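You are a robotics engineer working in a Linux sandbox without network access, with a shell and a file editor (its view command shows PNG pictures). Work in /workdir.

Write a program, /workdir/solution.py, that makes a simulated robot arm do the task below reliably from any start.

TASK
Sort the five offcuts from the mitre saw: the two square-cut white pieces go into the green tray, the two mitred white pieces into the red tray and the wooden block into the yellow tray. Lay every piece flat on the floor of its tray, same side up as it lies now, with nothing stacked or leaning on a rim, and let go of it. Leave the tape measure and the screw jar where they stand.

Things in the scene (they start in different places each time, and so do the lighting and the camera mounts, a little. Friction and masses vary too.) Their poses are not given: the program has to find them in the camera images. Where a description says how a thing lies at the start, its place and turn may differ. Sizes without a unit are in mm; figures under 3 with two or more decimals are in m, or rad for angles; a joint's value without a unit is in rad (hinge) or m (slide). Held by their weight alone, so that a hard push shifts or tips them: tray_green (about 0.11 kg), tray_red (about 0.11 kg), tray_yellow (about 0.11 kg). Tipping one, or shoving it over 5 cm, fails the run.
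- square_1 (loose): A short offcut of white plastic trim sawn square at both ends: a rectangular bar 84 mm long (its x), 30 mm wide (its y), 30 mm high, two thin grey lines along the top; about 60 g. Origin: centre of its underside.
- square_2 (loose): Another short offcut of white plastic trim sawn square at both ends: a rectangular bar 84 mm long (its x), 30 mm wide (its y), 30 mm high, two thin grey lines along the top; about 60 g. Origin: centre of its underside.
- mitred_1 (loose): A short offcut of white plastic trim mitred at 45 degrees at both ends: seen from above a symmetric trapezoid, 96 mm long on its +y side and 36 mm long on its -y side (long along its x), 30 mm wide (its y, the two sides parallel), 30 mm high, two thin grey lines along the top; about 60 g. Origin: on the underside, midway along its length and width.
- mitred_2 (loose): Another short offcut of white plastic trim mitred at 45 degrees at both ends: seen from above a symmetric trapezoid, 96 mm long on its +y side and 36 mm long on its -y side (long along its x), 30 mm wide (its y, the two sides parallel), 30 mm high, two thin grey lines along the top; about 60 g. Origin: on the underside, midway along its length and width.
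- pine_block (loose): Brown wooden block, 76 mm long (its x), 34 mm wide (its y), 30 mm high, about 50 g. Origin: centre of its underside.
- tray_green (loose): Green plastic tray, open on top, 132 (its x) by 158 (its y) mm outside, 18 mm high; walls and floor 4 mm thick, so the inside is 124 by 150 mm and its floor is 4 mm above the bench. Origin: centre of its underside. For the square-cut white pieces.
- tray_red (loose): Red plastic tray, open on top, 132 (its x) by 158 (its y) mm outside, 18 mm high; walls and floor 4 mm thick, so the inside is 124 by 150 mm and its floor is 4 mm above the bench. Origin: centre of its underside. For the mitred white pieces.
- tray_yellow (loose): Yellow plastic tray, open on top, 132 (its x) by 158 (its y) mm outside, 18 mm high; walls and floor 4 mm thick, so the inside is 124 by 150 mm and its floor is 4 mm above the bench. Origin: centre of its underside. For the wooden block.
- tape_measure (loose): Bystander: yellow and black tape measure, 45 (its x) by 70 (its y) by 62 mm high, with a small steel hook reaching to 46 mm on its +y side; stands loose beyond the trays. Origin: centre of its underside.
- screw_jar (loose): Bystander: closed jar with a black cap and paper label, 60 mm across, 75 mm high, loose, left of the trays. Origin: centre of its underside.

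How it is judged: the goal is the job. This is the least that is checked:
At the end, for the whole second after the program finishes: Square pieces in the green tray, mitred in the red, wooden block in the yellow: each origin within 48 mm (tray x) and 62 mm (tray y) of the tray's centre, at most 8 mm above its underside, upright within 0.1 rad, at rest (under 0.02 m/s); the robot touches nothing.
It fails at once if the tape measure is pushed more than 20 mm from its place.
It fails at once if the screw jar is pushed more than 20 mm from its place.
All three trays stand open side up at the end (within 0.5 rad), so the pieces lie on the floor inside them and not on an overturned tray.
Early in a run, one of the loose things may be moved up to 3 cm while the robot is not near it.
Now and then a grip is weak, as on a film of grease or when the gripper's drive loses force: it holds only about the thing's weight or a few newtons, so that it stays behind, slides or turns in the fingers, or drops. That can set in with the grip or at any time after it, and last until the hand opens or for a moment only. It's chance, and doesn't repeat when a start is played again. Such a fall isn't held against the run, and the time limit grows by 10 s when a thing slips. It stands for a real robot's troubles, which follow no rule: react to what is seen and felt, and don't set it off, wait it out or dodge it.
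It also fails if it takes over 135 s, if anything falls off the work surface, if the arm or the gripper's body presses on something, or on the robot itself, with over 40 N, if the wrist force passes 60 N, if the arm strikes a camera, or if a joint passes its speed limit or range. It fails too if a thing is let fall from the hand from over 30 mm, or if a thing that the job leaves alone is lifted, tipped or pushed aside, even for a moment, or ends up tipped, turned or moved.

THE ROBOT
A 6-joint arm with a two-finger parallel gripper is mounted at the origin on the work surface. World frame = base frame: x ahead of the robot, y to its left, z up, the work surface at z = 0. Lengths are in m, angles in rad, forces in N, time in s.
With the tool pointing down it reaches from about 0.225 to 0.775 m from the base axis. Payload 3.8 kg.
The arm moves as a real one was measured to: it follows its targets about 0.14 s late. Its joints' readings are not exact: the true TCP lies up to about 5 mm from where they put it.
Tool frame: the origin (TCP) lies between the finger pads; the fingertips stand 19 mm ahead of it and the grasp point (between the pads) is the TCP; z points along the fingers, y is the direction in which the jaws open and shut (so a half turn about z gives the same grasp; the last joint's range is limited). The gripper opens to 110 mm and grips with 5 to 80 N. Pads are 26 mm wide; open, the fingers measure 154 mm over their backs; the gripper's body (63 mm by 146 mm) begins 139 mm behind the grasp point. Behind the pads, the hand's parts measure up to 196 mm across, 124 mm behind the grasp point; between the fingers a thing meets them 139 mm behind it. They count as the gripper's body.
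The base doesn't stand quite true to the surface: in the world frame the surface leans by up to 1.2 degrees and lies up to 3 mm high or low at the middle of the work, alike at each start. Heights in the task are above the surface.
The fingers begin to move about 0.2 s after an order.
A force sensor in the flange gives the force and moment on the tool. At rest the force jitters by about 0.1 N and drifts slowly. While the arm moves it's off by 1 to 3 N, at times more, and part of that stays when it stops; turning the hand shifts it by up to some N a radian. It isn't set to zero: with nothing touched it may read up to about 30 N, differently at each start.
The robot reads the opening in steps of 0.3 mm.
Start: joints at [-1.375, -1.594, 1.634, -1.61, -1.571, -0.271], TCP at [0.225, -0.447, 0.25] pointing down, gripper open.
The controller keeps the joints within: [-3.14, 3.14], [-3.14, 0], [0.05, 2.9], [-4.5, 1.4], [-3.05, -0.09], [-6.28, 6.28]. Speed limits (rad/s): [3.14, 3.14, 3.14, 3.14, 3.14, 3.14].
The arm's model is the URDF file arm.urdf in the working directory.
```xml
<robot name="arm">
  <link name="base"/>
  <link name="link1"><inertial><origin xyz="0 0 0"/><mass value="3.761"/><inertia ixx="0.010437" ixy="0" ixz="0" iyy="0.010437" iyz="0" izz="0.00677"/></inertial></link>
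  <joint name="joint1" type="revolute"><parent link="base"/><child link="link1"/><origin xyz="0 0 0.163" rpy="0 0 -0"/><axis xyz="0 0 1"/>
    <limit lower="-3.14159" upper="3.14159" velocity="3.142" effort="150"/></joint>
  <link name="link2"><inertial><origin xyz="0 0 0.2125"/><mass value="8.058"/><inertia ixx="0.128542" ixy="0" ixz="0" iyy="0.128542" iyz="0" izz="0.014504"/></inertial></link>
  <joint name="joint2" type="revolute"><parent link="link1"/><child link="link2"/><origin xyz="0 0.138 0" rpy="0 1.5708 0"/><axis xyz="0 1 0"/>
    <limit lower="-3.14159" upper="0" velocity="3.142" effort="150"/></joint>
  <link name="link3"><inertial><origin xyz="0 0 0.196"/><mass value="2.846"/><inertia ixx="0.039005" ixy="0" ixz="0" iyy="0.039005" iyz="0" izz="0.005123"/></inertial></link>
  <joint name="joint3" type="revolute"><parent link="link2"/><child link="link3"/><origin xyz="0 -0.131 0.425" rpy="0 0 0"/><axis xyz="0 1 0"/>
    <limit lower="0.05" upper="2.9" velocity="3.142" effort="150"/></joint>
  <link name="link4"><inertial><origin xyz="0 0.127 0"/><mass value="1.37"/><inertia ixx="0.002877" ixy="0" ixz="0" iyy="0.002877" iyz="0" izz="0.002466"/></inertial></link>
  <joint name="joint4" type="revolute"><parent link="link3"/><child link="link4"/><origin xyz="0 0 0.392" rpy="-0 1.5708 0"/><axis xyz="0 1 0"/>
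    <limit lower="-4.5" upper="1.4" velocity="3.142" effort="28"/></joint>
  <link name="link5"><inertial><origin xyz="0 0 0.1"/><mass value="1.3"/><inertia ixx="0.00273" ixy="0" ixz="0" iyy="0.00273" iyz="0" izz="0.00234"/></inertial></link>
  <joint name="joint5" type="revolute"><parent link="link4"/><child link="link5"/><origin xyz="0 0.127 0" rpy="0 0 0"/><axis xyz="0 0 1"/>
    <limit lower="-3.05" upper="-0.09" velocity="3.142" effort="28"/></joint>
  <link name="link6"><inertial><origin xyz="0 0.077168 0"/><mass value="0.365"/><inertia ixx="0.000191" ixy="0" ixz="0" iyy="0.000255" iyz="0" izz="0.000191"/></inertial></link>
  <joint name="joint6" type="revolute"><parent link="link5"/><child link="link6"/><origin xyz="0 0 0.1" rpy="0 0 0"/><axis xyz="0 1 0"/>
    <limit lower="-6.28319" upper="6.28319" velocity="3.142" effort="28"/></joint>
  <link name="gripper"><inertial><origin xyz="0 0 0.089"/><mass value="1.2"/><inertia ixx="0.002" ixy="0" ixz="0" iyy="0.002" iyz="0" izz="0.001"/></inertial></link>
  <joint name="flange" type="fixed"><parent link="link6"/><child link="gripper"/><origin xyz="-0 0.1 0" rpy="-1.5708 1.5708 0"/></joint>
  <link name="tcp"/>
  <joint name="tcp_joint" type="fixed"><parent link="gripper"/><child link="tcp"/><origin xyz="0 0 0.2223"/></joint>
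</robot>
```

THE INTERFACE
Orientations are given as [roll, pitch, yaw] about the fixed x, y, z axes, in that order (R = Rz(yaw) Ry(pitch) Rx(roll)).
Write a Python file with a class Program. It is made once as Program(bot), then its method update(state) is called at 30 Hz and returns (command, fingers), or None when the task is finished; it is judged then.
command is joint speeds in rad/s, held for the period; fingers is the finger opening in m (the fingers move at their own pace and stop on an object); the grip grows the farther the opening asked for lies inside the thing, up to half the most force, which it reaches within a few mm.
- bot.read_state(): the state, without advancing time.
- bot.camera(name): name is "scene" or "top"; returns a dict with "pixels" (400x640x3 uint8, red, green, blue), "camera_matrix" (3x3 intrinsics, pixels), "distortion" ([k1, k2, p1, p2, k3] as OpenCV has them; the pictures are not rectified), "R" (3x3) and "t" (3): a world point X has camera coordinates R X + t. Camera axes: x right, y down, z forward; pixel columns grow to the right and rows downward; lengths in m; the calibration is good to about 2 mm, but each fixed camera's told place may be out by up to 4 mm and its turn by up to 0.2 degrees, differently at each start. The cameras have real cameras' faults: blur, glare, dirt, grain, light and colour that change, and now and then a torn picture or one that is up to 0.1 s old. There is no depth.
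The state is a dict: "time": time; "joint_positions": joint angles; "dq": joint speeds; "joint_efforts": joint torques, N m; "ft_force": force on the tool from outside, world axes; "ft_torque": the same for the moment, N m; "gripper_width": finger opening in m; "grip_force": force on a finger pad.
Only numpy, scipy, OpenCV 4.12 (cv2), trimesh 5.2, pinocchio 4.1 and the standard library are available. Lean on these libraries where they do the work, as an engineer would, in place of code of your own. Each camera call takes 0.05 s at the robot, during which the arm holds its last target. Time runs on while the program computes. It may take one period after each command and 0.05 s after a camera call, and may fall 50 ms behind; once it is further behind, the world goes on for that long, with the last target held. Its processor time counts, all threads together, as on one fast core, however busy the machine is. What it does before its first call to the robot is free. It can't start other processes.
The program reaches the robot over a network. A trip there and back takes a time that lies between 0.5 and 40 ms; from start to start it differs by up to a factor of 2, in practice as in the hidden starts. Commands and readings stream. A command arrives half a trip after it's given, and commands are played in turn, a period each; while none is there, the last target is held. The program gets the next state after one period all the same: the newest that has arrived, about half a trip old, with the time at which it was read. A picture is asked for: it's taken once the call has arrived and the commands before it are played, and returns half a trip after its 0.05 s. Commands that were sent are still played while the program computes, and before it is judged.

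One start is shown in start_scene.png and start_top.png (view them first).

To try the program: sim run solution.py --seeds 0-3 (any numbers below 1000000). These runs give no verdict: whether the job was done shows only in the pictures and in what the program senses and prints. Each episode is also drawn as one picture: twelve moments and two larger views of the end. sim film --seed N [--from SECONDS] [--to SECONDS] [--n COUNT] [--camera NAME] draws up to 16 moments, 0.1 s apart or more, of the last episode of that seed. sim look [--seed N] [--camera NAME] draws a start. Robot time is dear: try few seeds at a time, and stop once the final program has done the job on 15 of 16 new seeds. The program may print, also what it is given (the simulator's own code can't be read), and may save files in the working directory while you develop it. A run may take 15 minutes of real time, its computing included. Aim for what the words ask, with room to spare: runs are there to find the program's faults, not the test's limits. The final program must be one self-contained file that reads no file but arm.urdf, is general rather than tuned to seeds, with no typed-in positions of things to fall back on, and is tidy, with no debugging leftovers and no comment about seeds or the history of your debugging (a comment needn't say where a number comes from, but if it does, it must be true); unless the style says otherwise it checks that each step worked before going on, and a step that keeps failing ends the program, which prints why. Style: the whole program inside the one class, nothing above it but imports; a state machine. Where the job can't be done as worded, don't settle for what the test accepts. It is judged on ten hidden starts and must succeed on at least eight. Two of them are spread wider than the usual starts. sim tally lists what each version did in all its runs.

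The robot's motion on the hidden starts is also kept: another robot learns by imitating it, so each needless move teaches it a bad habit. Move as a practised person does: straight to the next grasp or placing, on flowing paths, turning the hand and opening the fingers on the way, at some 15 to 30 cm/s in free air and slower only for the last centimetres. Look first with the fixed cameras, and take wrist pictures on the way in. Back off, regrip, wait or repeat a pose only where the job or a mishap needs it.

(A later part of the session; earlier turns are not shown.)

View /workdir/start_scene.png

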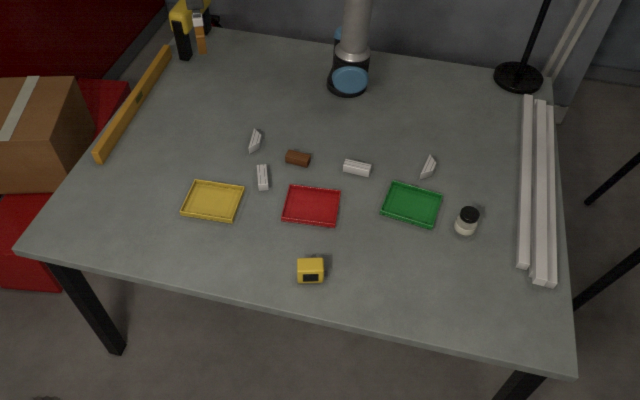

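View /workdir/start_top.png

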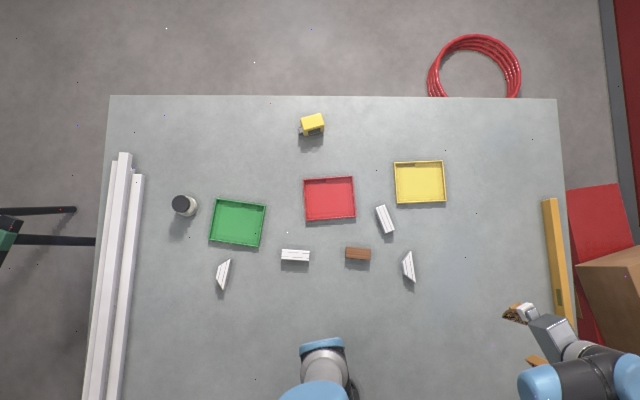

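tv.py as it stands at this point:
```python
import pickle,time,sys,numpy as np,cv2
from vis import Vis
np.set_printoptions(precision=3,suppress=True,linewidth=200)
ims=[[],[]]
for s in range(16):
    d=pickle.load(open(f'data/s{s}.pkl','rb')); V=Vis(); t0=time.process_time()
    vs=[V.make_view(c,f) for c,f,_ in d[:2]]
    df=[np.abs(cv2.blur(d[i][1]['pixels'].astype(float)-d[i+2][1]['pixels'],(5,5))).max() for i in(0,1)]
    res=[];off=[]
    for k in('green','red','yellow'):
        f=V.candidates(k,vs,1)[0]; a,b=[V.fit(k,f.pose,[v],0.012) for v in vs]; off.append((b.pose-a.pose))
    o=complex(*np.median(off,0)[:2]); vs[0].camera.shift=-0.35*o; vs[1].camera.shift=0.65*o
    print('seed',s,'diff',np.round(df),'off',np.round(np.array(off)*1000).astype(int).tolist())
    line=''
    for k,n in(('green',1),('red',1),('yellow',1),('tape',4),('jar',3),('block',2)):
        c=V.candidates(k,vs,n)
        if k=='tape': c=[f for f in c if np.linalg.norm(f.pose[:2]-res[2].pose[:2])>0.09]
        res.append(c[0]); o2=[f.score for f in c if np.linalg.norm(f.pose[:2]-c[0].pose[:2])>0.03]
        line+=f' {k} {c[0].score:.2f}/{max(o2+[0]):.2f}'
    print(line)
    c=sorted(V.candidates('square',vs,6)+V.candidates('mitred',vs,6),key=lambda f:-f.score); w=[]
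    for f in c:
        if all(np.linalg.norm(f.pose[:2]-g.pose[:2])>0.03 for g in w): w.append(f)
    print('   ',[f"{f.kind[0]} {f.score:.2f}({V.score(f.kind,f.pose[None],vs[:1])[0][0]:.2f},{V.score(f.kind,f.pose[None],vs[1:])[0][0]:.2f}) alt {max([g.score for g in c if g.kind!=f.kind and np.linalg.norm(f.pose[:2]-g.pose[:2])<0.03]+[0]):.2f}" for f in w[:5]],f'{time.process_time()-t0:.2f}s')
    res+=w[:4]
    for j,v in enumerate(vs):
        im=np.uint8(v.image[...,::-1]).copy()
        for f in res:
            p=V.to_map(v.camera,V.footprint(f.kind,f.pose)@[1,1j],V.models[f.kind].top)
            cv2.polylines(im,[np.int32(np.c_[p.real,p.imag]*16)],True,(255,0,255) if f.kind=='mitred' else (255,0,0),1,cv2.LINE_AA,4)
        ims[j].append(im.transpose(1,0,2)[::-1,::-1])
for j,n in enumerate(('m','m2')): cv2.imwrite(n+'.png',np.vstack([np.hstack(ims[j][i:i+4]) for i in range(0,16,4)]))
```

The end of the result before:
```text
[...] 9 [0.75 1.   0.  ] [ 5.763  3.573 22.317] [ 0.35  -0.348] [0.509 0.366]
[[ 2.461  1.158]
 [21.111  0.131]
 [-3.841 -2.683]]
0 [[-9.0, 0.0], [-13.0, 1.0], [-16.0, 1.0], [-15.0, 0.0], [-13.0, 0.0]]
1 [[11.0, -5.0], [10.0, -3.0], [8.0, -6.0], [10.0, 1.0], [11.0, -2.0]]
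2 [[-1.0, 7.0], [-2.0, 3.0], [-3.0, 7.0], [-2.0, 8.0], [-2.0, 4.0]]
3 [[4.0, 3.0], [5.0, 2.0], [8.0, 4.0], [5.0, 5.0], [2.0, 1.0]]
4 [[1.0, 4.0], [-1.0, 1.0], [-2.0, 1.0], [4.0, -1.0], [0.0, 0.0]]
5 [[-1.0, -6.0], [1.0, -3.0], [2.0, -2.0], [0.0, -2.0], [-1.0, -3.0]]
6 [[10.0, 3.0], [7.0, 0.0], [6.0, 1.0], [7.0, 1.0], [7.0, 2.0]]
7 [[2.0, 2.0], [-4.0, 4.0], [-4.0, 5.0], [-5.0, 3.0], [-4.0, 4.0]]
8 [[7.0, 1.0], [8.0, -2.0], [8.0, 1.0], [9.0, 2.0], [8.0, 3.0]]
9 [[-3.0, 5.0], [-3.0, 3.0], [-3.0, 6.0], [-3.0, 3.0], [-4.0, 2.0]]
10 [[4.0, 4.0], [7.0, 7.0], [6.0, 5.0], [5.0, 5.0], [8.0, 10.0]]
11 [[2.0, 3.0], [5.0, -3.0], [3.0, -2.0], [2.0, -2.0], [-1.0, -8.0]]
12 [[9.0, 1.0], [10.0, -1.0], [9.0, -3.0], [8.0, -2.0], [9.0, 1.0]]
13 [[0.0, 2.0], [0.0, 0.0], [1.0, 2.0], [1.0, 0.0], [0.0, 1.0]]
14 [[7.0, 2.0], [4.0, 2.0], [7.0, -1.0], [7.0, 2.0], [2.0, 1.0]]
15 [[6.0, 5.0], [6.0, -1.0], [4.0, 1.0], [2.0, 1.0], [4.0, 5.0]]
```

```bash
cd /workdir; cat > solution.py <<'E'
from collections import deque
from types import SimpleNamespace

import cv2
import numpy as np
import pinocchio as pin


class Program:
    """Sorts the offcuts into their trays.

    States: survey -> choose -> reach -> grip -> carry -> release -> choose ... -> inspect.
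    A mishap leads to search, which finds the piece again and goes back to choose.
    Each state is a method that runs once a period and returns the next state, or None to stay.

    A thing's pose is (x, y, yaw). The hand's pose is (x, y, fingertip height, yaw), pointing down.
    All heights are above the bench.
    """

    PERIOD = 1 / 30
    TRAY_FOR = {"square": "green", "mitred": "red", "block": "yellow"}
    BYSTANDERS = ("tape", "jar")

    # The bench is z = a + b x + c y in the base frame, as measured by touching it with the fingertips.
    BENCH = (-0.0044, 0.0125, 0.0055)
    TRAY_INSIDE = np.array([0.124, 0.150])
    TRAY_WALL = 0.004
    SLOT_OFFSET = 0.031

    TIP_AHEAD = 0.019
    PAD_WIDTH = 0.026
    GRIP_HEIGHT = 0.009
    SQUEEZE = 0.010
    RELEASE_PLAY = 0.004
    HEADROOM = 0.024

    TRAVEL_SPEED, LIFT_SPEED, NEAR_SPEED, TOUCH_SPEED = 0.27, 0.16, 0.035, 0.012
    TURN_SPEED, JOINT_SPEED = 1.6, 2.6
    SMOOTHING_PERIODS = 15
    TOUCH_FORCE, BUMP_FORCE = 3.0, 8.0

    # Pictures are rectified to a map of the plane in which the tops of the pieces lie.
    MAP_X, MAP_Y, MAP_STEP, MAP_HEIGHT = (0.12, 0.96), (-0.58, 0.58), 0.0025, 0.030
    POOR_FIT, FAIR_FIT, SURE_FIT = 0.4, 0.6, 0.8
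    EARLY_TIME, STALE_TIME = 15.0, 8.0
    MAX_TRIES = 5

    def __init__(self, bot):
        cv2.setNumThreads(1)
        self.arm = pin.buildModelFromUrdf("arm.urdf")
        self.arm_data = self.arm.createData()
        self.tcp = self.arm.getFrameId("tcp")
        self.models = self.make_models()
        self.weights = np.hanning(self.SMOOTHING_PERIODS + 2)[1:-1]
        self.weights /= self.weights.sum()
        self.cameras = {}
        self.things = []
        self.piece = None
        self.route = deque()
        self.forces = deque(maxlen=14)
        self.looks = 0
        self.bot = bot
        self.now = bot.read_state()
        self.joints = np.array(self.now["joint_positions"])
        self.home = self.hand_pose(self.joints, 0.0)
        self.hold(self.home)
        self.fingers = self.now["gripper_width"]
        self.state, self.ticks, self.entered = self.survey, 0, self.now["time"]

    def update(self, state):
        self.now = state
        self.forces.append(state["ft_force"])
        following = self.state()
        self.ticks += 1
        if following is not None:
            self.state, self.ticks, self.entered = following, 0, state["time"]
        if self.state == self.finished:
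            return None
        return self.advance(), self.fingers

    # ---------------------------------------------------------------- states

    def survey(self):
        """Find everything while the arm still stands clear of both cameras."""
        missing = self.find_all(self.take_views())
        if not missing:
            return self.choose()
        if self.ticks + 1 >= self.MAX_TRIES:
            return self.give_up(f"cannot find: {', '.join(missing)}")

    def choose(self):
        """Set off for the next piece, or withdraw when none is left."""
        pending = [piece for piece in self.pieces() if not self.is_sorted(piece)]
        if not pending:
            self.route = deque([(self.raised(self.leader, 0.11), self.LIFT_SPEED)])
            return self.inspect
        self.piece = min(pending, key=self.effort)
        if self.plan_slot(self.piece).room < 0.002:
            tray = self.tray_for(self.piece)
            self.piece = next((other for other in self.pieces()
                               if other is not self.piece and self.overlap(other, tray)), self.piece)
        self.piece.tries += 1
        if self.piece.tries > self.MAX_TRIES:
            return self.give_up(f"the {self.piece.kind} piece is not in its tray after {self.MAX_TRIES} tries")
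        self.head_for_piece()
        return self.reach

    def reach(self):
        """Move to the piece, setting the fingers on the way."""
        if self.hand[2] > self.grasp.free_height:
            self.fingers = self.grasp.opening
        if np.linalg.norm(self.push()) > self.BUMP_FORCE:
            self.hold(self.measured_pose())
            return self.recover("the fingers met something on the way to")
        if self.glance(self.piece):
            self.head_for_piece()
        if self.arrived(0.002):
            self.fingers = self.width_of(self.piece) - self.SQUEEZE
            return self.grip

    def grip(self):
        """Look around while the fingers close; go on once they hold something of the right width."""
        if self.ticks == 0:
            self.track(self.take_views(), skip=self.piece)
            return None
        error = self.now["gripper_width"] - self.width_of(self.piece)
        if abs(error) < 0.0025 and self.now["grip_force"] > 10:
            self.head_for_tray()
            return self.carry
        if self.elapsed() > 1.2:
            self.fingers = self.grasp.opening
            return self.recover("no firm grip on")

    def carry(self):
        """Take the piece to its tray and lower it until it is felt to touch."""
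        if self.now["gripper_width"] < self.width_of(self.piece) - 0.005:
            return self.recover("lost hold of")
        above = self.measured_pose()[2] - self.GRIP_HEIGHT - self.TRAY_WALL
        over_slot = np.linalg.norm(self.hand[:2] - self.goal[:2]) < 0.002 and len(self.route) <= 3
        push = self.push()
        touched = over_slot and above < 0.025 and push[2] > self.TOUCH_FORCE
        if touched or (np.linalg.norm(push) > self.BUMP_FORCE and self.elapsed() > 0.7):
            self.hold(self.measured_pose())
            return self.let_go() if touched and above < 0.007 else self.blocked
        if self.arrived(0.0005):
            return self.let_go()
        if self.glance(self.tray_for(self.piece)):
            self.head_for_tray()

    def blocked(self):
        """The piece met something early: either its place is not free, or it hangs low in the fingers."""
        self.track(self.take_views(), skip=self.piece)
        place = np.r_[self.hand[:2], self.hand[3] + self.grasp.twist]
        if self.room_at(self.piece, place) > 0 and self.hand[2] < self.GRIP_HEIGHT + self.TRAY_WALL + 0.028:
            return self.let_go()
        self.piece.tries += 1
        if self.piece.tries > self.MAX_TRIES:
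            return self.give_up(f"the way into the tray stays blocked for the {self.piece.kind} piece")
        self.head_for_tray(extra_height=0.03)
        return self.carry

    def release(self):
        """Look around while the fingers open; go on once they are off the piece."""
        if self.ticks == 0:
            self.track(self.take_views(), skip=self.piece)
        elif self.now["gripper_width"] > self.width_of(self.piece) + 0.002 and self.now["grip_force"] < 1:
            return self.choose()
        elif self.elapsed() > 2.0:
            return self.give_up("the fingers do not open")

    def search(self):
        """After a mishap, find the piece again, clearing the view further if it stays hidden."""
        if not self.arrived(0.004):
            return None
        views = self.take_views()
        self.track(views, skip=self.piece)
        if self.relocate(self.piece, views, self.FAIR_FIT if self.looks else self.SURE_FIT - 0.05):
            self.looks = 0
            return self.choose()
        return self.look_again(f"cannot find the {self.piece.kind} piece again")

    def inspect(self):
        """Finish only when every piece has been seen lying in its tray."""
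        if not self.arrived(0.004):
            return None
        self.track(self.take_views())
        unseen = [piece.kind for piece in self.pieces() if piece.seen_at is None]
        if unseen:
            return self.look_again(f"cannot see these pieces in their trays: {', '.join(unseen)}")
        self.looks = 0
        if all(self.is_sorted(piece) for piece in self.pieces()):
            print("All five pieces were seen lying in their trays.")
            return self.finished
        return self.choose()

    def finished(self):
        """The end, whether the job is done or given up."""

    # ---------------------------------------------------------------- transitions

    def let_go(self):
        self.fingers = self.width_of(self.piece) + 2 * self.RELEASE_PLAY
        self.piece.pose = np.r_[self.hand[:2], self.hand[3] + self.grasp.twist]
        self.piece.seen_at = None
        return self.release

    def recover(self, trouble):
        """Lift the hand to where the scene camera sees past it, and look for the piece."""
        print(f"{self.now['time']:.1f} s: {trouble} the {self.piece.kind} piece")
        self.piece.seen_at = None
        lookout = self.raised(self.leader, 0.13)
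        lookout[0] = min(lookout[0], self.hand[0])
        self.route = deque([(lookout, self.LIFT_SPEED)])
        return self.search

    def look_again(self, complaint):
        """Swing the arm out of both cameras' way for another look, or give up."""
        self.looks += 1
        if self.looks >= self.MAX_TRIES:
            return self.give_up(complaint)
        if self.looks == 2:
            self.route = deque([(np.r_[self.home[:3], self.hand[3]], self.TRAVEL_SPEED)])
        return None

    def give_up(self, reason):
        print(f"Stopped: {reason}.")
        return self.finished

    def elapsed(self):
        return self.now["time"] - self.entered

    # ---------------------------------------------------------------- planning

    def head_for_piece(self):
        self.grasp = self.plan_grasp(self.piece)
        goal = self.grasp.pose
        if self.piece.tries > 1:
            descent = [(goal[2] + 0.036, self.LIFT_SPEED), (goal[2], self.NEAR_SPEED)]
        else:
            descent = [(goal[2] + 0.008, self.LIFT_SPEED), (goal[2], self.NEAR_SPEED)]
        self.set_route(goal, self.skyline(goal, self.things) + self.HEADROOM, descent)

    def head_for_tray(self, extra_height=0.0):
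        place = self.plan_slot(self.piece).pose
        floor = self.GRIP_HEIGHT + self.TRAY_WALL
        goal = np.r_[place[:2], floor - 0.004, self.nearest_yaw(place[2])]
        others = [thing for thing in self.things if thing is not self.piece]
        height = self.skyline(goal, others) + self.HEADROOM + self.GRIP_HEIGHT + extra_height
        self.set_route(goal, height, [(floor + 0.018, self.LIFT_SPEED), (floor + 0.003, self.NEAR_SPEED),
                                      (goal[2], self.TOUCH_SPEED)])

    def set_route(self, goal, height, descent):
        """Up to the travel height, across, and down through the (height, speed) steps of the descent."""
        self.goal = goal
        self.glanced = False
        self.route = deque([(self.raised(self.leader, height), self.LIFT_SPEED),
                            (self.raised(goal, height), self.TRAVEL_SPEED)])
        self.route.extend((np.r_[goal[:2], min(level, height), goal[3]], speed) for level, speed in descent)

    @staticmethod
    def raised(pose, height):
        return np.r_[pose[:2], max(pose[2], height), pose[3]]

    def skyline(self, goal, things):
        """Height of the tallest thing near the straight way to the goal."""
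        way = np.linspace(self.leader[:2], goal[:2], 30)
        tallest = self.models["green"].top
        for thing in things:
            outline = np.float32(self.footprint(thing.kind, thing.pose))
            if max(cv2.pointPolygonTest(outline, tuple(point), True) for point in way) > -0.07:
                tallest = max(tallest, self.top_of(thing))
        return tallest

    def nearest_yaw(self, yaw):
        """The equivalent hand yaw that takes least turning and keeps the last joint well in range."""
        yaw = self.hand[3] + (yaw - self.hand[3] + np.pi / 2) % np.pi - np.pi / 2
        wound = yaw - self.home[3]
        return yaw - np.pi * np.sign(wound) if abs(wound) > 3.5 else yaw

    def effort(self, piece):
        """Near pieces come first and hemmed-in ones later; a piece that had a mishap comes before all."""
        grasp = self.plan_grasp(piece)
        return (np.linalg.norm(grasp.pose[:2] - self.hand[:2]) + 40 * max(0.0, 0.009 - grasp.room)
                - (piece.tries > 0))

    def plan_grasp(self, piece):
        """Grip across the middle, each finger halfway between the piece and whatever lies beside it."""
        height = self.floor_at(piece.pose) + self.GRIP_HEIGHT
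        obstacles = self.obstacles(piece, piece.pose)
        plays, room = [], np.inf
        for side in (1, -1):
            rooms = {play: min(play, self.finger_room(piece, piece.pose, side, play, height, obstacles))
                     for play in np.arange(0.005, 0.0151, 0.002)}
            plays.append(max(rooms, key=rooms.get))
            room = min(room, max(rooms.values()))
        centre = self.place_points(np.array([0, (plays[0] - plays[1]) / 2]), piece.pose)
        yaw = self.nearest_yaw(piece.pose[2])
        return SimpleNamespace(pose=np.r_[centre, height, yaw], opening=self.width_of(piece) + sum(plays),
                               twist=piece.pose[2] - yaw, room=room, free_height=self.models[piece.kind].top)

    def plan_slot(self, piece):
        """A place in the piece's tray: pairs lie side by side, unless something is in the way."""
        tray = self.tray_for(piece)
        alone = sum(other.kind == piece.kind for other in self.pieces()) == 1
        usual = [(0, 0, 0)] if alone else [(0, self.SLOT_OFFSET, 0), (0, -self.SLOT_OFFSET, 0)]
        spare = [(0, y, 0) for y in np.linspace(-0.048, 0.048, 13)] + [(x, 0, np.pi / 2) for x in (-0.034, 0.034)]
        for options in (usual, usual + spare):
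            poses = [np.r_[self.place_points(np.array(option[:2]), tray.pose), tray.pose[2] + option[2]]
                     for option in options]
            slots = [SimpleNamespace(pose=pose, room=self.room_at(piece, pose)) for pose in poses]
            best = max(slots, key=lambda slot: min(slot.room, 0.009)
                       - 0.001 * np.linalg.norm(slot.pose[:2] - piece.pose[:2]))
            if best.room > 0.004:
                break
        return best

    def room_at(self, piece, pose):
        """Least gap around the piece, either way round, and the opened fingers, if it is set down at pose."""
        if self.floor_at(pose, [self.tray_for(piece)]) == 0:
            return -np.inf
        obstacles = self.obstacles(piece, pose)
        box = self.place_points(self.rectangle(*np.ptp(self.models[piece.kind].outline, axis=0)), pose)
        height = self.GRIP_HEIGHT + self.TRAY_WALL
        return min([self.gap(box, outline) for outline, _ in obstacles]
                   + [self.finger_room(piece, pose, side, self.RELEASE_PLAY, height, obstacles) for side in (1, -1)])

    def finger_room(self, piece, pose, side, play, height, obstacles):
        """Gap from one finger, which thickens from its tip upward, to the nearest obstacle."""
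        room = np.inf
        for outline, top in obstacles:
            thickness = 0.005 + 0.38 * max(top - height, 0)
            middle = side * (self.width_of(piece) / 2 + play + thickness / 2)
            finger = self.place_points(self.rectangle(self.PAD_WIDTH, thickness) + [0, middle], pose)
            room = min(room, self.gap(finger, outline))
        return room

    def obstacles(self, piece, pose):
        """Outline and height of all that stands near pose, other than the piece; a tray is four walls."""
        found = []
        for thing in self.things:
            if thing is piece or np.linalg.norm(thing.pose[:2] - pose[:2]) > 0.19:
                continue
            if thing.kind in self.TRAY_FOR.values():
                x, y = self.TRAY_INSIDE + self.TRAY_WALL
                outlines = [self.rectangle(self.TRAY_WALL, y) + [side * x / 2, 0] for side in (1, -1)]
                outlines += [self.rectangle(x, self.TRAY_WALL) + [0, side * y / 2] for side in (1, -1)]
            else:
                outlines = [self.models[thing.kind].outline * (1.15 if thing.kind in self.BYSTANDERS else 1)]
            found += [(self.place_points(outline, thing.pose), self.top_of(thing)) for outline in outlines]
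        return found

    # ---------------------------------------------------------------- the things and their geometry

    def pieces(self):
        return [thing for thing in self.things if thing.kind in self.TRAY_FOR]

    def tray_for(self, piece):
        return next(thing for thing in self.things if thing.kind == self.TRAY_FOR[piece.kind])

    def width_of(self, piece):
        return np.ptp(self.models[piece.kind].outline[:, 1])

    def top_of(self, thing):
        return self.models[thing.kind].top + (self.floor_at(thing.pose) if thing.kind in self.TRAY_FOR else 0)

    def floor_at(self, pose, trays=None):
        """Height of what a piece at pose lies on: a tray's floor or the bench."""
        for tray in trays or [thing for thing in self.things if thing.kind in self.TRAY_FOR.values()]:
            if np.all(np.abs(self.local_points(pose[:2], tray.pose)) < self.TRAY_INSIDE / 2):
                return self.TRAY_WALL
        return 0.0

    def is_sorted(self, piece):
        """A piece clear of its tray's walls and of the other pieces can only be lying on the floor."""
        outline = self.footprint(piece.kind, piece.pose)
        corners = self.local_points(outline, self.tray_for(piece).pose)
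        return bool(np.all(np.abs(corners) < self.TRAY_INSIDE / 2 - 0.002)
                    and not any(self.overlap(piece, other) for other in self.pieces() if other is not piece))

    def overlap(self, first, second, depth=0.0):
        return self.gap(self.footprint(first.kind, first.pose), self.footprint(second.kind, second.pose)) < -depth

    def footprint(self, kind, pose):
        return self.place_points(self.models[kind].outline, pose)

    @staticmethod
    def place_points(points, pose):
        c, s = np.cos(pose[2]), np.sin(pose[2])
        return points @ np.array([[c, s], [-s, c]]) + pose[:2]

    @staticmethod
    def local_points(points, pose):
        c, s = np.cos(pose[2]), np.sin(pose[2])
        return (points - pose[:2]) @ np.array([[c, -s], [s, c]])

    @staticmethod
    def rectangle(length, width):
        return np.array([[1, 1], [-1, 1], [-1, -1], [1, -1]]) * [length / 2, width / 2]

    @staticmethod
    def gap(first, second):
        """Separation of two convex outlines along the best of their edge normals; negative if they overlap."""
        sides = np.vstack([first[1:] - first[:-1], first[:1] - first[-1:],
                           second[1:] - second[:-1], second[:1] - second[-1:]])
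        axes = np.array([sides[:, 1], -sides[:, 0]]) / np.hypot(*sides.T)
        a, b = first @ axes, second @ axes
        return max((a.min(0) - b.max(0)).max(), (b.min(0) - a.max(0)).max())

    def make_models(self):
        """Each kind of thing as an upright prism of one colour, with sample points along its outline."""
        trapezoid = np.array([[0.048, 0.015], [-0.048, 0.015], [-0.018, -0.015], [0.018, -0.015]])
        angles = np.linspace(0, 2 * np.pi, 16, endpoint=False)
        cap = 0.026 * np.c_[np.cos(angles), np.sin(angles)]
        tray = self.rectangle(*(self.TRAY_INSIDE + 2 * self.TRAY_WALL))
        table = {  # outline, bottom, top, colour, the turn after which it looks the same
            "green": (tray, 0.0, 0.018, "green", np.pi),
            "red": (tray, 0.0, 0.018, "red", np.pi),
            "yellow": (tray, 0.0, 0.018, "yellow", np.pi),
            "tape": (self.rectangle(0.045, 0.070), 0.0, 0.062, "yellow", np.pi),
            "jar": (cap, 0.060, 0.075, "dark", np.pi / 16),
            "block": (self.rectangle(0.076, 0.034), 0.0, 0.030, "brown", np.pi),
            "square": (self.rectangle(0.084, 0.030), 0.0, 0.030, "white", np.pi),
            "mitred": (trapezoid, 0.0, 0.030, "white", 2 * np.pi),
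        }
        models = {}
        for kind, (outline, bottom, top, colour, symmetry) in table.items():
            corners = outline @ [1, 1j]
            sides = np.roll(corners, -1) - corners
            points, normals = [], []
            for corner, side in zip(corners, sides):
                count = round(44 * abs(side) / np.abs(sides).sum())
                points += [corner + side * (i + 0.5) / count for i in range(count)]
                normals += [-1j * side / abs(side)] * count
            models[kind] = SimpleNamespace(outline=outline, bottom=bottom, top=top, colour=colour, symmetry=symmetry,
                                           points=np.complex64(points), normals=np.complex64(normals))
        return models

    # ---------------------------------------------------------------- finding and following the things

    def find_all(self, views):
        """Locate every thing afresh; returns the kinds that were not found."""
        self.things = []
        self.align(views, [self.candidates(kind, views, 1)[0] for kind in self.TRAY_FOR.values()])
        missing = []
        for wanted, count in ((["green"], 1), (["red"], 1), (["yellow"], 1), (["tape"], 4), (["jar"], 3),
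                              (["block"], 2), (["square", "square", "mitred", "mitred"], 6)):
            fits = [fit for kind in sorted(set(wanted)) for fit in self.candidates(kind, views, count)]
            for fit in sorted(fits, key=lambda fit: -fit.score):
                if (fit.kind in wanted and fit.score > self.POOR_FIT
                        and not any(self.overlap(fit, thing, 0.005) for thing in self.things)):
                    wanted.remove(fit.kind)
                    self.things.append(SimpleNamespace(kind=fit.kind, pose=fit.pose, seen_at=self.now["time"], tries=0))
            missing += wanted
        if not missing:
            self.align(views, self.things)
            for thing in self.things:
                thing.pose = self.fit(thing.kind, thing.pose, views).pose
        return missing

    def align(self, views, things):
        """Shift the two cameras' maps onto each other, trusting the nearer top camera more."""
        top, scene = views
        places = [[self.fit(thing.kind, thing.pose, [view], 0.012, 0.1).pose[:2] for view in views] for thing in things]
        offset = complex(*np.median([in_scene - in_top for in_top, in_scene in places], axis=0))
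        top.camera.shift -= 0.25 * offset
        scene.camera.shift += 0.75 * offset

    def track(self, views, skip=None):
        """Bring every visible thing's pose up to date."""
        for thing in self.things:
            if thing is not skip and self.follow(thing, views) == "gone" and thing.kind in self.TRAY_FOR:
                self.relocate(thing, views, self.SURE_FIT - 0.05)

    def follow(self, thing, views):
        """Look for a thing at and around its pose; returns 'there', 'moved', 'hidden' or 'gone'."""
        fresh = thing.seen_at is None
        here = self.fit(thing.kind, thing.pose, views, 0.012 if fresh else 0.004, 0.1)
        if here.seen < 0.75:
            return "hidden"
        moved = False
        if here.score < self.SURE_FIT:
            near = self.fit(thing.kind, thing.pose, views, 0.036, 0.3)
            moved = (near.score > max(here.score + 0.1, self.FAIR_FIT) and near.seen >= 0.75
                     and not self.is_taken(near, thing))
            here = near if moved else here
        if here.score < self.FAIR_FIT:
            return "gone"
        if moved or fresh or np.linalg.norm(here.pose[:2] - thing.pose[:2]) > 0.005:
            thing.pose = here.pose
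        thing.seen_at = self.now["time"]
        return "moved" if moved else "there"

    def relocate(self, piece, views, needed):
        """Search the whole bench for one piece."""
        for fit in self.candidates(piece.kind, views, 6):
            if fit.score > needed and fit.seen >= 0.75 and not self.is_taken(fit, piece):
                piece.pose, piece.seen_at = fit.pose, self.now["time"]
                return True
        return False

    def is_taken(self, fit, thing):
        """Whether a fit is really of some other thing that is known to be there."""
        return any(np.linalg.norm(fit.pose[:2] - other.pose[:2]) < 0.025 for other in self.things
                   if other is not thing and self.models[other.kind].colour == self.models[thing.kind].colour)

    def glance(self, thing):
        """One picture just before the descent, unless the thing is known to stay put; true if it has moved."""
        if self.glanced or np.linalg.norm(self.hand[:2] - self.goal[:2]) > 0.035 or self.hand[2] < 0.04:
            return False
        self.glanced = True
        if thing.seen_at is not None and thing.seen_at > max(self.EARLY_TIME, self.now["time"] - self.STALE_TIME):
            return False
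        return self.follow(thing, self.take_views(["scene"])) == "moved"

    # ---------------------------------------------------------------- fitting outlines to pictures

    def candidates(self, kind, views, count):
        """Fits at each view's best places for this kind's outline, the best first."""
        model = self.models[kind]
        step = 2 * self.MAP_STEP
        half = int(np.linalg.norm(model.outline, axis=1).max() / step) + 2
        turns = np.arange(0, model.symmetry - 0.01, np.pi / 12)
        masks = []
        for turn in turns:
            mask = np.zeros((8 * half + 4,) * 2, np.float32)
            corners = self.footprint(kind, (0, 0, turn)) * 4 / step + 4 * half + 1.5
            cv2.fillConvexPoly(mask, np.int32(np.round(corners)), 1.0)
            masks.append(cv2.resize(mask, None, fx=0.25, fy=0.25, interpolation=cv2.INTER_AREA))
        fits = []
        for view in views:
            # The edge flux through an outline equals the sum of the divergence inside it.
            edges = self.edges(view, model.colour)
            inflow = -cv2.pyrDown(np.gradient(edges[..., 0], axis=1) + np.gradient(edges[..., 1], axis=0))
            responses = np.array([cv2.filter2D(inflow, -1, mask) for mask in masks])
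            best = responses.max(0)
            for _ in range(count):
                column, row = cv2.minMaxLoc(best)[3]
                cv2.circle(best, (column, row), 5, 0.0, -1)
                place = self.from_map(view.camera, 2 * complex(column, row), model.top)
                pose = np.array([place.real, place.imag, turns[responses[:, row, column].argmax()]])
                fits.append(self.fit(kind, pose, views, 0.012))
        return sorted(fits, key=lambda fit: -fit.score)

    def fit(self, kind, pose, views, reach=0.008, swing=0.2):
        """Coarse-to-fine search for the best pose within reach and swing of the given one."""
        floor = self.floor_at(pose) if kind in self.TRAY_FOR else 0.0
        step, turn = 0.004, 0.1
        for _ in range(4):
            offsets = np.arange(-round(reach / step), round(reach / step) + 1) * step
            turns = np.arange(-round(swing / turn), round(swing / turn) + 1) * turn
            poses = pose + np.stack(np.meshgrid(offsets, offsets, turns), -1).reshape(-1, 3)
            scores, seen = self.edge_support(kind, poses, floor, views)
            best = np.argmax(scores)
            pose = poses[best]
            reach = step = step / 2
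            swing = turn = turn / 2
        score = scores[best]
        if self.models[kind].colour == "white":
            score -= 0.25 * (1 - np.clip(self.brightness(kind, pose, views) / 0.12, 0, 1))
        return SimpleNamespace(kind=kind, pose=pose, score=score, seen=seen[best])

    def edge_support(self, kind, poses, floor, views):
        """For each pose: how well the outline lies on edges (up to 1), and how many views' worth of it shows."""
        model = self.models[kind]
        turn = np.complex64(np.exp(1j * poses[:, 2:]))
        points = np.complex64(poses[:, :1] + 1j * poses[:, 1:2]) + turn * model.points
        normals = turn * model.normals
        support, seen = 0, 0
        for view in views:
            edges = self.edges(view, model.colour)
            upper, lower = (self.sample(edges, self.to_map(view.camera, points, floor + height))
                            for height in (model.top, model.bottom))
            at_top, at_foot = (-found[..., 0] * normals.real - found[..., 1] * normals.imag for found in (upper, lower))
            # A side that faces the camera may show its upper or its lower edge better.
            facing = ((view.camera.place - points) * normals.conj()).real > 0
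            clear = upper[..., 2]
            support = support + np.where(facing, np.maximum(at_top, at_foot * clear), at_top).mean(1)
            seen = seen + clear.mean(1)
        return support / np.maximum(seen, 0.7), seen

    def brightness(self, kind, pose, views):
        """Log ratio of a white piece's top to the grey around it, which tells it from a gap between dark things."""
        centre, turn = complex(*pose[:2]), np.exp(1j * pose[2])
        inside = centre + 0.6 * turn * self.models[kind].points
        around = centre + np.outer([0.05, 0.065, 0.08], np.exp(1j * np.linspace(0, 2 * np.pi, 24))).ravel()
        ratios = []
        for view in views:
            levels = []
            for points in (inside, around):
                cells = self.to_map(view.camera, points[None], self.MAP_HEIGHT)
                rgb = np.array([self.sample(plane, cells)[0] for plane in view.rgb])
                usable = self.sample(view.clear, cells)[0] > 0.5
                if points is around and self.floor_at(pose) == 0:
                    usable &= np.ptp(rgb, axis=0) < 0.25 * rgb.max(0)
                if usable.sum() > 10:
                    levels.append(np.median(rgb.min(0)[usable]) + 0.01)
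            if len(levels) == 2:
                ratios.append(np.log(levels[0] / levels[1]))
        return max(ratios, default=0.0)

    def edges(self, view, colour):
        """Map of the direction in which the colour grows, saturating with contrast, and of what is visible."""
        if colour not in view.edges:
            r, g, b = view.rgb
            if colour in ("white", "dark"):
                level = np.log(np.minimum(np.minimum(r, g), b) + 0.1)
                level, faint = (level, 0.05) if colour == "white" else (-level, 0.08)
            else:
                if colour == "green":
                    excess = g - np.maximum(r, b)
                elif colour == "red":
                    excess = r - g - 1.5 * np.maximum(g - b, 0)
                elif colour == "yellow":
                    excess = np.minimum(r, g) - b - 0.55 * np.abs(r - g)
                else:
                    excess = 2 * np.minimum(r - g - 0.7 * (g - b), g - b)
                level, faint = np.maximum(excess, 0) / (r + g + b + 0.3), 0.015
            gx = cv2.Sobel(level, cv2.CV_32F, 1, 0, scale=1 / 8)
            gy = cv2.Sobel(level, cv2.CV_32F, 0, 1, scale=1 / 8)
            scale = view.clear / np.sqrt(gx * gx + gy * gy + faint ** 2)
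            view.edges[colour] = cv2.merge([gx * scale, gy * scale, view.clear])
        return view.edges[colour]

    @staticmethod
    def sample(image, cells):
        return cv2.remap(image, np.complex64(cells).view(np.float32).reshape(*cells.shape, 2), None, cv2.INTER_LINEAR)

    # ---------------------------------------------------------------- cameras (map points are complex, x + iy)

    def take_views(self, names=("top", "scene")):
        return [self.make_view(name, self.bot.camera(name)) for name in names]

    def make_view(self, name, picture):
        """A rectified picture, balanced on the bench's grey, with burnt-out and hidden parts marked."""
        if name not in self.cameras:
            self.cameras[name] = self.make_camera(picture)
        camera = self.cameras[name]
        image = cv2.remap(picture["pixels"], *camera.maps, cv2.INTER_LINEAR, borderMode=cv2.BORDER_REPLICATE)
        hidden = cv2.erode(cv2.inRange(image, (245,) * 3, (255,) * 3), np.ones((5, 5), np.uint8))
        for joints in (self.joints, self.now["joint_positions"]):
            self.draw_arm(hidden, camera, joints)
        usable = image[::8, ::8][hidden[::8, ::8] == 0]
        grey = np.median(usable, axis=0) + 1 if len(usable) else np.full(3, 255)
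        planes = cv2.split(cv2.GaussianBlur(np.float32(image), (0, 0), 0.8))
        return SimpleNamespace(camera=camera, clear=np.float32(hidden == 0), edges={},
                               rgb=[plane / float(level) for plane, level in zip(planes, grey)])

    def make_camera(self, picture):
        R, t = picture["R"], picture["t"]
        cell_to_xy = np.array([[self.MAP_STEP, 0, self.MAP_X[0]], [0, self.MAP_STEP, self.MAP_Y[0]], [0, 0, 1]])
        xy_to_world = np.array([[1, 0, 0], [0, 1, 0], [*self.BENCH[1:], self.BENCH[0] + self.MAP_HEIGHT]])
        cell_to_ray = (R @ xy_to_world + np.outer(t, [0, 0, 1])) @ cell_to_xy
        size = [round((high - low) / self.MAP_STEP) for low, high in (self.MAP_X, self.MAP_Y)]
        maps = cv2.initUndistortRectifyMap(picture["camera_matrix"], picture["distortion"],
                                           np.linalg.inv(cell_to_ray), np.eye(3), size, cv2.CV_32FC1)
        x, y, z = -R.T @ t
        return SimpleNamespace(maps=maps, place=complex(x, y), height=z - self.bench(x, y), shift=0j)

    def draw_arm(self, mask, camera, joints):
        """Mark what the arm hides, taking its links and fingers as capsules."""
        pin.framesForwardKinematics(self.arm, self.arm_data, joints)
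        frames = self.arm_data.oMi
        tool = self.arm_data.oMf[self.tcp]
        links = [(frames[2], (0, 0, 0), (0, 0, 0.425), 0.075), (frames[3], (0, 0, 0), (0, 0, 0.392), 0.06),
                 (frames[4], (0, 0, 0), (0, 0.127, 0), 0.06), (frames[5], (0, 0, -0.03), (0, 0, 0.1), 0.06),
                 (frames[6], (0, -0.03, 0), (0, 0.12, 0), 0.055), (tool, (0, -0.06, -0.17), (0, 0.06, -0.17), 0.06)]
        for side in (1, -1):
            pad = side * self.now["gripper_width"] / 2
            links += [(tool, (0, pad + side * 0.004, 0.012), (0, pad + side * 0.01, -0.04), 0.015),
                      (tool, (0, pad + side * 0.012, -0.04), (0, pad + side * 0.02, -0.13), 0.027)]
        for frame, start, end, radius in links:
            ends = np.array([frame.act(np.array(point, float)) for point in (start, end)])
            cells = [self.to_map(camera, complex(x, y), z) for x, y, z in ends]
            thickness = 2 * radius * self.magnification(camera, ends[:, 2].max()) / self.MAP_STEP
            cv2.line(mask, *[(round(cell.real), round(cell.imag)) for cell in cells], 255, round(thickness))

    def magnification(self, camera, height):
        return float((camera.height - self.MAP_HEIGHT) / max(camera.height - height, 0.1))

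    def to_map(self, camera, points, height):
        flat = camera.place + (points + (camera.shift - camera.place)) * self.magnification(camera, height)
        return (flat - complex(self.MAP_X[0], self.MAP_Y[0])) / self.MAP_STEP

    def from_map(self, camera, cell, height):
        flat = complex(self.MAP_X[0], self.MAP_Y[0]) + cell * self.MAP_STEP
        return camera.place - camera.shift + (flat - camera.place) / self.magnification(camera, height)

    # ---------------------------------------------------------------- moving the arm

    def advance(self):
        """Joint speeds for one period. A leader runs along the route, and the hand follows its smoothed trail."""
        time_left = self.PERIOD
        while self.route and time_left > 0:
            target, speed = self.route[0]
            way = target - self.leader
            needed = max(np.linalg.norm(way[:3]) / speed, abs(way[3]) / self.TURN_SPEED)
            if needed <= time_left:
                self.leader = self.route.popleft()[0]
            else:
                self.leader = self.leader + way * time_left / needed
            time_left -= needed
        self.trail.append(self.leader)
        self.hand = self.weights @ np.array(self.trail)
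        speeds = (self.solve_joints(self.hand) - self.joints) / self.PERIOD
        speeds /= max(1.0, np.abs(speeds).max() / self.JOINT_SPEED)
        self.joints = self.joints + speeds * self.PERIOD
        return speeds

    def hold(self, pose):
        """Stop at once, at the given pose."""
        self.route.clear()
        self.hand = self.leader = pose
        self.trail = deque([pose] * self.SMOOTHING_PERIODS, maxlen=self.SMOOTHING_PERIODS)

    def arrived(self, tolerance):
        return not self.route and np.linalg.norm(self.hand[:3] - self.leader[:3]) < tolerance

    def push(self):
        """How far the force has risen over its level of a moment ago, which cancels the sensor's drift."""
        if len(self.forces) < self.forces.maxlen:
            return np.zeros(3)
        return self.forces[-1] - np.median(list(self.forces)[:-3], axis=0)

    def bench(self, x, y):
        return self.BENCH[0] + self.BENCH[1] * x + self.BENCH[2] * y

    def measured_pose(self):
        return self.hand_pose(self.now["joint_positions"], self.hand[3])

    def hand_pose(self, joints, near_yaw):
        pin.framesForwardKinematics(self.arm, self.arm_data, joints)
        tool = self.arm_data.oMf[self.tcp]
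        x, y, z = tool.translation
        turn = np.arctan2(tool.rotation[1, 0], tool.rotation[0, 0]) - near_yaw
        return np.array([x, y, z - self.TIP_AHEAD - self.bench(x, y), near_yaw + (turn + np.pi) % (2 * np.pi) - np.pi])

    def solve_joints(self, pose):
        x, y, height, yaw = pose
        position = np.array([x, y, self.bench(x, y) + height + self.TIP_AHEAD])
        rotation = pin.rpy.rpyToMatrix(np.pi, 0.0, yaw)
        joints = self.joints.copy()
        for _ in range(3):
            pin.framesForwardKinematics(self.arm, self.arm_data, joints)
            tool = self.arm_data.oMf[self.tcp]
            error = np.r_[position - tool.translation, pin.log3(rotation @ tool.rotation.T)]
            jacobian = pin.computeFrameJacobian(self.arm, self.arm_data, joints, self.tcp, pin.LOCAL_WORLD_ALIGNED)
            joints += np.linalg.solve(jacobian.T @ jacobian + 1e-5 * np.eye(6), jacobian.T @ error)
        return np.clip(joints, self.arm.lowerPositionLimit + 0.03, self.arm.upperPositionLimit - 0.03)
E
cat > tv.py <<'E'
import pickle,time,sys,numpy as np,cv2
from solution import Program
np.set_printoptions(precision=3,suppress=True,linewidth=200)
class Bot:
    def __init__(s,d): s.d=d
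    def read_state(s): return s.d[0][2]
    def camera(s,n): return s.d[0 if n=='top' else 1][1]
for s in range(16):
    d=pickle.load(open(f'data/s{s}.pkl','rb')); P=Program(Bot(d)); t0=time.process_time()
    vs=P.take_views(); m=P.find_all(vs); t1=time.process_time(); P.choose(); t2=time.process_time(); P.track(P.take_views()); t3=time.process_time()
    out=[]
    for V in (vs,vs[1:],vs[:1]):
        c=sorted(P.candidates('square',V,6)+P.candidates('mitred',V,6),key=lambda f:-f.score)
        fa=[f.score for f in c if all(np.linalg.norm(f.pose[:2]-t.pose[:2])>0.02 for t in P.pieces())]
        out.append((np.array([P.fit(t.kind,t.pose,V).score for t in P.pieces()]).round(2).tolist(),round(float(max(fa+[0])),2)))
    print(s,m,f'{t1-t0:.2f} {t2-t1:.2f} {t3-t2:.2f}',*out,'room',[round(1000*P.plan_grasp(p).room) for p in P.pieces()])
E
python3 tv.py
```

```text
0 [] 0.63 0.01 0.04 ([0.7200000286102295, 0.9200000166893005, 0.8899999856948853, 0.8899999856948853, 0.8600000143051147], 0.4) ([0.8500000238418579, 0.8999999761581421, 0.8700000047683716, 0.8600000143051147, 0.8600000143051147], 0.44) ([0.6100000143051147, 0.949999988079071, 0.9399999976158142, 0.9399999976158142, 0.9100000262260437], 0.42) room [15, 15, 13, 13, 15]
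1 [] 0.61 0.01 0.06 ([0.8100000023841858, 0.9399999976158142, 0.8899999856948853, 0.8999999761581421, 0.8899999856948853], 0.35) ([0.7799999713897705, 0.9399999976158142, 0.8999999761581421, 0.8899999856948853, 0.8500000238418579], 0.37) ([0.8500000238418579, 0.949999988079071, 0.9300000071525574, 0.9399999976158142, 0.9399999976158142], 0.62) room [15, 15, 15, 15, 15]
2 [] 0.63 0.01 0.04 ([0.8500000238418579, 0.9200000166893005, 0.9300000071525574, 0.8999999761581421, 0.8999999761581421], 0.21) ([0.8799999952316284, 0.9200000166893005, 0.8999999761581421, 0.8600000143051147, 0.8799999952316284], 0.45) ([0.8299999833106995, 0.949999988079071, 0.9599999785423279, 0.9399999976158142, 0.9599999785423279], 0.26) room [15, 15, 15, 15, 15]
3 [] 0.64 0.01 0.05 ([0.8500000238418579, 0.8799999952316284, 0.8700000047683716, 0.8500000238418579, 0.8600000143051147], 0.37) ([0.8899999856948853, 0.8700000047683716, 0.8399999737739563, 0.7799999713897705, 0.800000011920929], 0.58) ([0.8100000023841858, 0.9200000166893005, 0.9200000166893005, 0.9200000166893005, 0.9300000071525574], 0.63) room [13, 15, 15, 15, 15]
4 [] 0.61 0.01 0.04 ([0.8399999737739563, 0.9200000166893005, 0.9100000262260437, 0.8799999952316284, 0.8799999952316284], 0.42) ([0.8199999928474426, 0.9100000262260437, 0.8999999761581421, 0.8600000143051147, 0.8500000238418579], 0.45) ([0.8600000143051147, 0.9399999976158142, 0.9300000071525574, 0.9300000071525574, 0.9100000262260437], 0.42) room [15, 15, 9, 15, 15]
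5 [] 0.59 0.01 0.05 ([0.7400000095367432, 0.9300000071525574, 0.9200000166893005, 0.9100000262260437, 0.8999999761581421], 0.6) ([0.7099999785423279, 0.9300000071525574, 0.8999999761581421, 0.8899999856948853, 0.8999999761581421], 0.35) ([0.8100000023841858, 0.9399999976158142, 0.9399999976158142, 0.9399999976158142, 0.9200000166893005], 0.25) room [15, 15, 15, 15, 15]
6 [] 0.60 0.01 0.05 ([0.7599999904632568, 0.9200000166893005, 0.9100000262260437, 0.8999999761581421, 0.8899999856948853], 0.37) ([0.6899999976158142, 0.9100000262260437, 0.8799999952316284, 0.8799999952316284, 0.8600000143051147], 0.55) ([0.8399999737739563, 0.9399999976158142, 0.9399999976158142, 0.9200000166893005, 0.9200000166893005], 0.36) room [15, 15, 15, 15, 15]
7 [] 0.61 0.01 0.04 ([0.8799999952316284, 0.8700000047683716, 0.8500000238418579, 0.8299999833106995, 0.8399999737739563], 0.44) ([0.9200000166893005, 0.8899999856948853, 0.8600000143051147, 0.8799999952316284, 0.8799999952316284], 0.67) ([0.8500000238418579, 0.949999988079071, 0.949999988079071, 0.9100000262260437, 0.9300000071525574], 0.59) room [15, 15, 15, 15, 15]
8 [] 0.62 0.01 0.04 ([0.8299999833106995, 0.9100000262260437, 0.8899999856948853, 0.8500000238418579, 0.8199999928474426], 0.5) ([0.8199999928474426, 0.8799999952316284, 0.8500000238418579, 0.7900000214576721, 0.7300000190734863], 0.61) ([0.8500000238418579, 0.949999988079071, 0.949999988079071, 0.9100000262260437, 0.9100000262260437], 0.47) room [15, 15, 15, 15, 15]
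9 [] 0.60 0.01 0.04 ([0.8199999928474426, 0.9100000262260437, 0.8999999761581421, 0.8899999856948853, 0.8399999737739563], 0.47) ([0.8399999737739563, 0.8999999761581421, 0.8899999856948853, 0.8999999761581421, 0.8899999856948853], 0.43) ([0.800000011920929, 0.9100000262260437, 0.9200000166893005, 0.8700000047683716, 0.8299999833106995], 0.41) room [15, 15, 15, 15, 15]
10 [] 0.56 0.01 0.03 ([0.800000011920929, 0.9300000071525574, 0.9300000071525574, 0.9200000166893005, 0.8999999761581421], 0.47) ([0.7599999904632568, 0.8999999761581421, 0.9100000262260437, 0.9200000166893005, 0.8999999761581421], 0.46) ([0.8600000143051147, 0.949999988079071, 0.949999988079071, 0.9300000071525574, 0.9300000071525574], 0.44) room [15, 15, 15, 15, 15]
11 [] 0.58 0.01 0.09 ([0.46000000834465027, 0.8399999737739563, 0.8299999833106995, 0.8199999928474426, 0.699999988079071], 0.35) ([0.8700000047683716, 0.8700000047683716, 0.8199999928474426, 0.800000011920929, 0.7900000214576721], 0.48) ([0.10000000149011612, 0.8199999928474426, 0.8500000238418579, 0.8500000238418579, 0.20000000298023224], 0.26) room [15, 13, -1, 15, 15]
12 [] 0.58 0.01 0.03 ([0.8100000023841858, 0.9200000166893005, 0.9100000262260437, 0.8799999952316284, 0.8700000047683716], 0.34) ([0.7699999809265137, 0.9100000262260437, 0.8700000047683716, 0.8399999737739563, 0.8399999737739563], 0.46) ([0.8500000238418579, 0.9300000071525574, 0.949999988079071, 0.9300000071525574, 0.9300000071525574], 0.46) room [15, 15, 15, 15, 15]
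13 [] 0.59 0.01 0.04 ([0.8399999737739563, 0.9100000262260437, 0.9100000262260437, 0.8799999952316284, 0.8799999952316284], 0.26) ([0.8500000238418579, 0.8999999761581421, 0.8899999856948853, 0.8700000047683716, 0.8600000143051147], 0.32) ([0.8199999928474426, 0.9300000071525574, 0.9300000071525574, 0.9100000262260437, 0.9200000166893005], 0.45) room [15, 15, 15, 15, 15]
14 [] 0.57 0.01 0.04 ([0.7300000190734863, 0.9100000262260437, 0.8999999761581421, 0.8799999952316284, 0.8700000047683716], 0.35) ([0.7200000286102295, 0.8799999952316284, 0.8899999856948853, 0.8500000238418579, 0.8899999856948853], 0.62) ([0.7400000095367432, 0.9399999976158142, 0.9300000071525574, 0.9200000166893005, 0.9399999976158142], 0.4) room [15, 15, 15, 15, 15]
15 [] 0.58 0.01 0.04 ([0.75, 0.9200000166893005, 0.8999999761581421, 0.8899999856948853, 0.8700000047683716], 0.36) ([0.8100000023841858, 0.8999999761581421, 0.8899999856948853, 0.8399999737739563, 0.8299999833106995], 0.61) ([0.7400000095367432, 0.9399999976158142, 0.9200000166893005, 0.949999988079071, 0.9300000071525574], 0.34) room [15, 9, 15, 15, 15]
```

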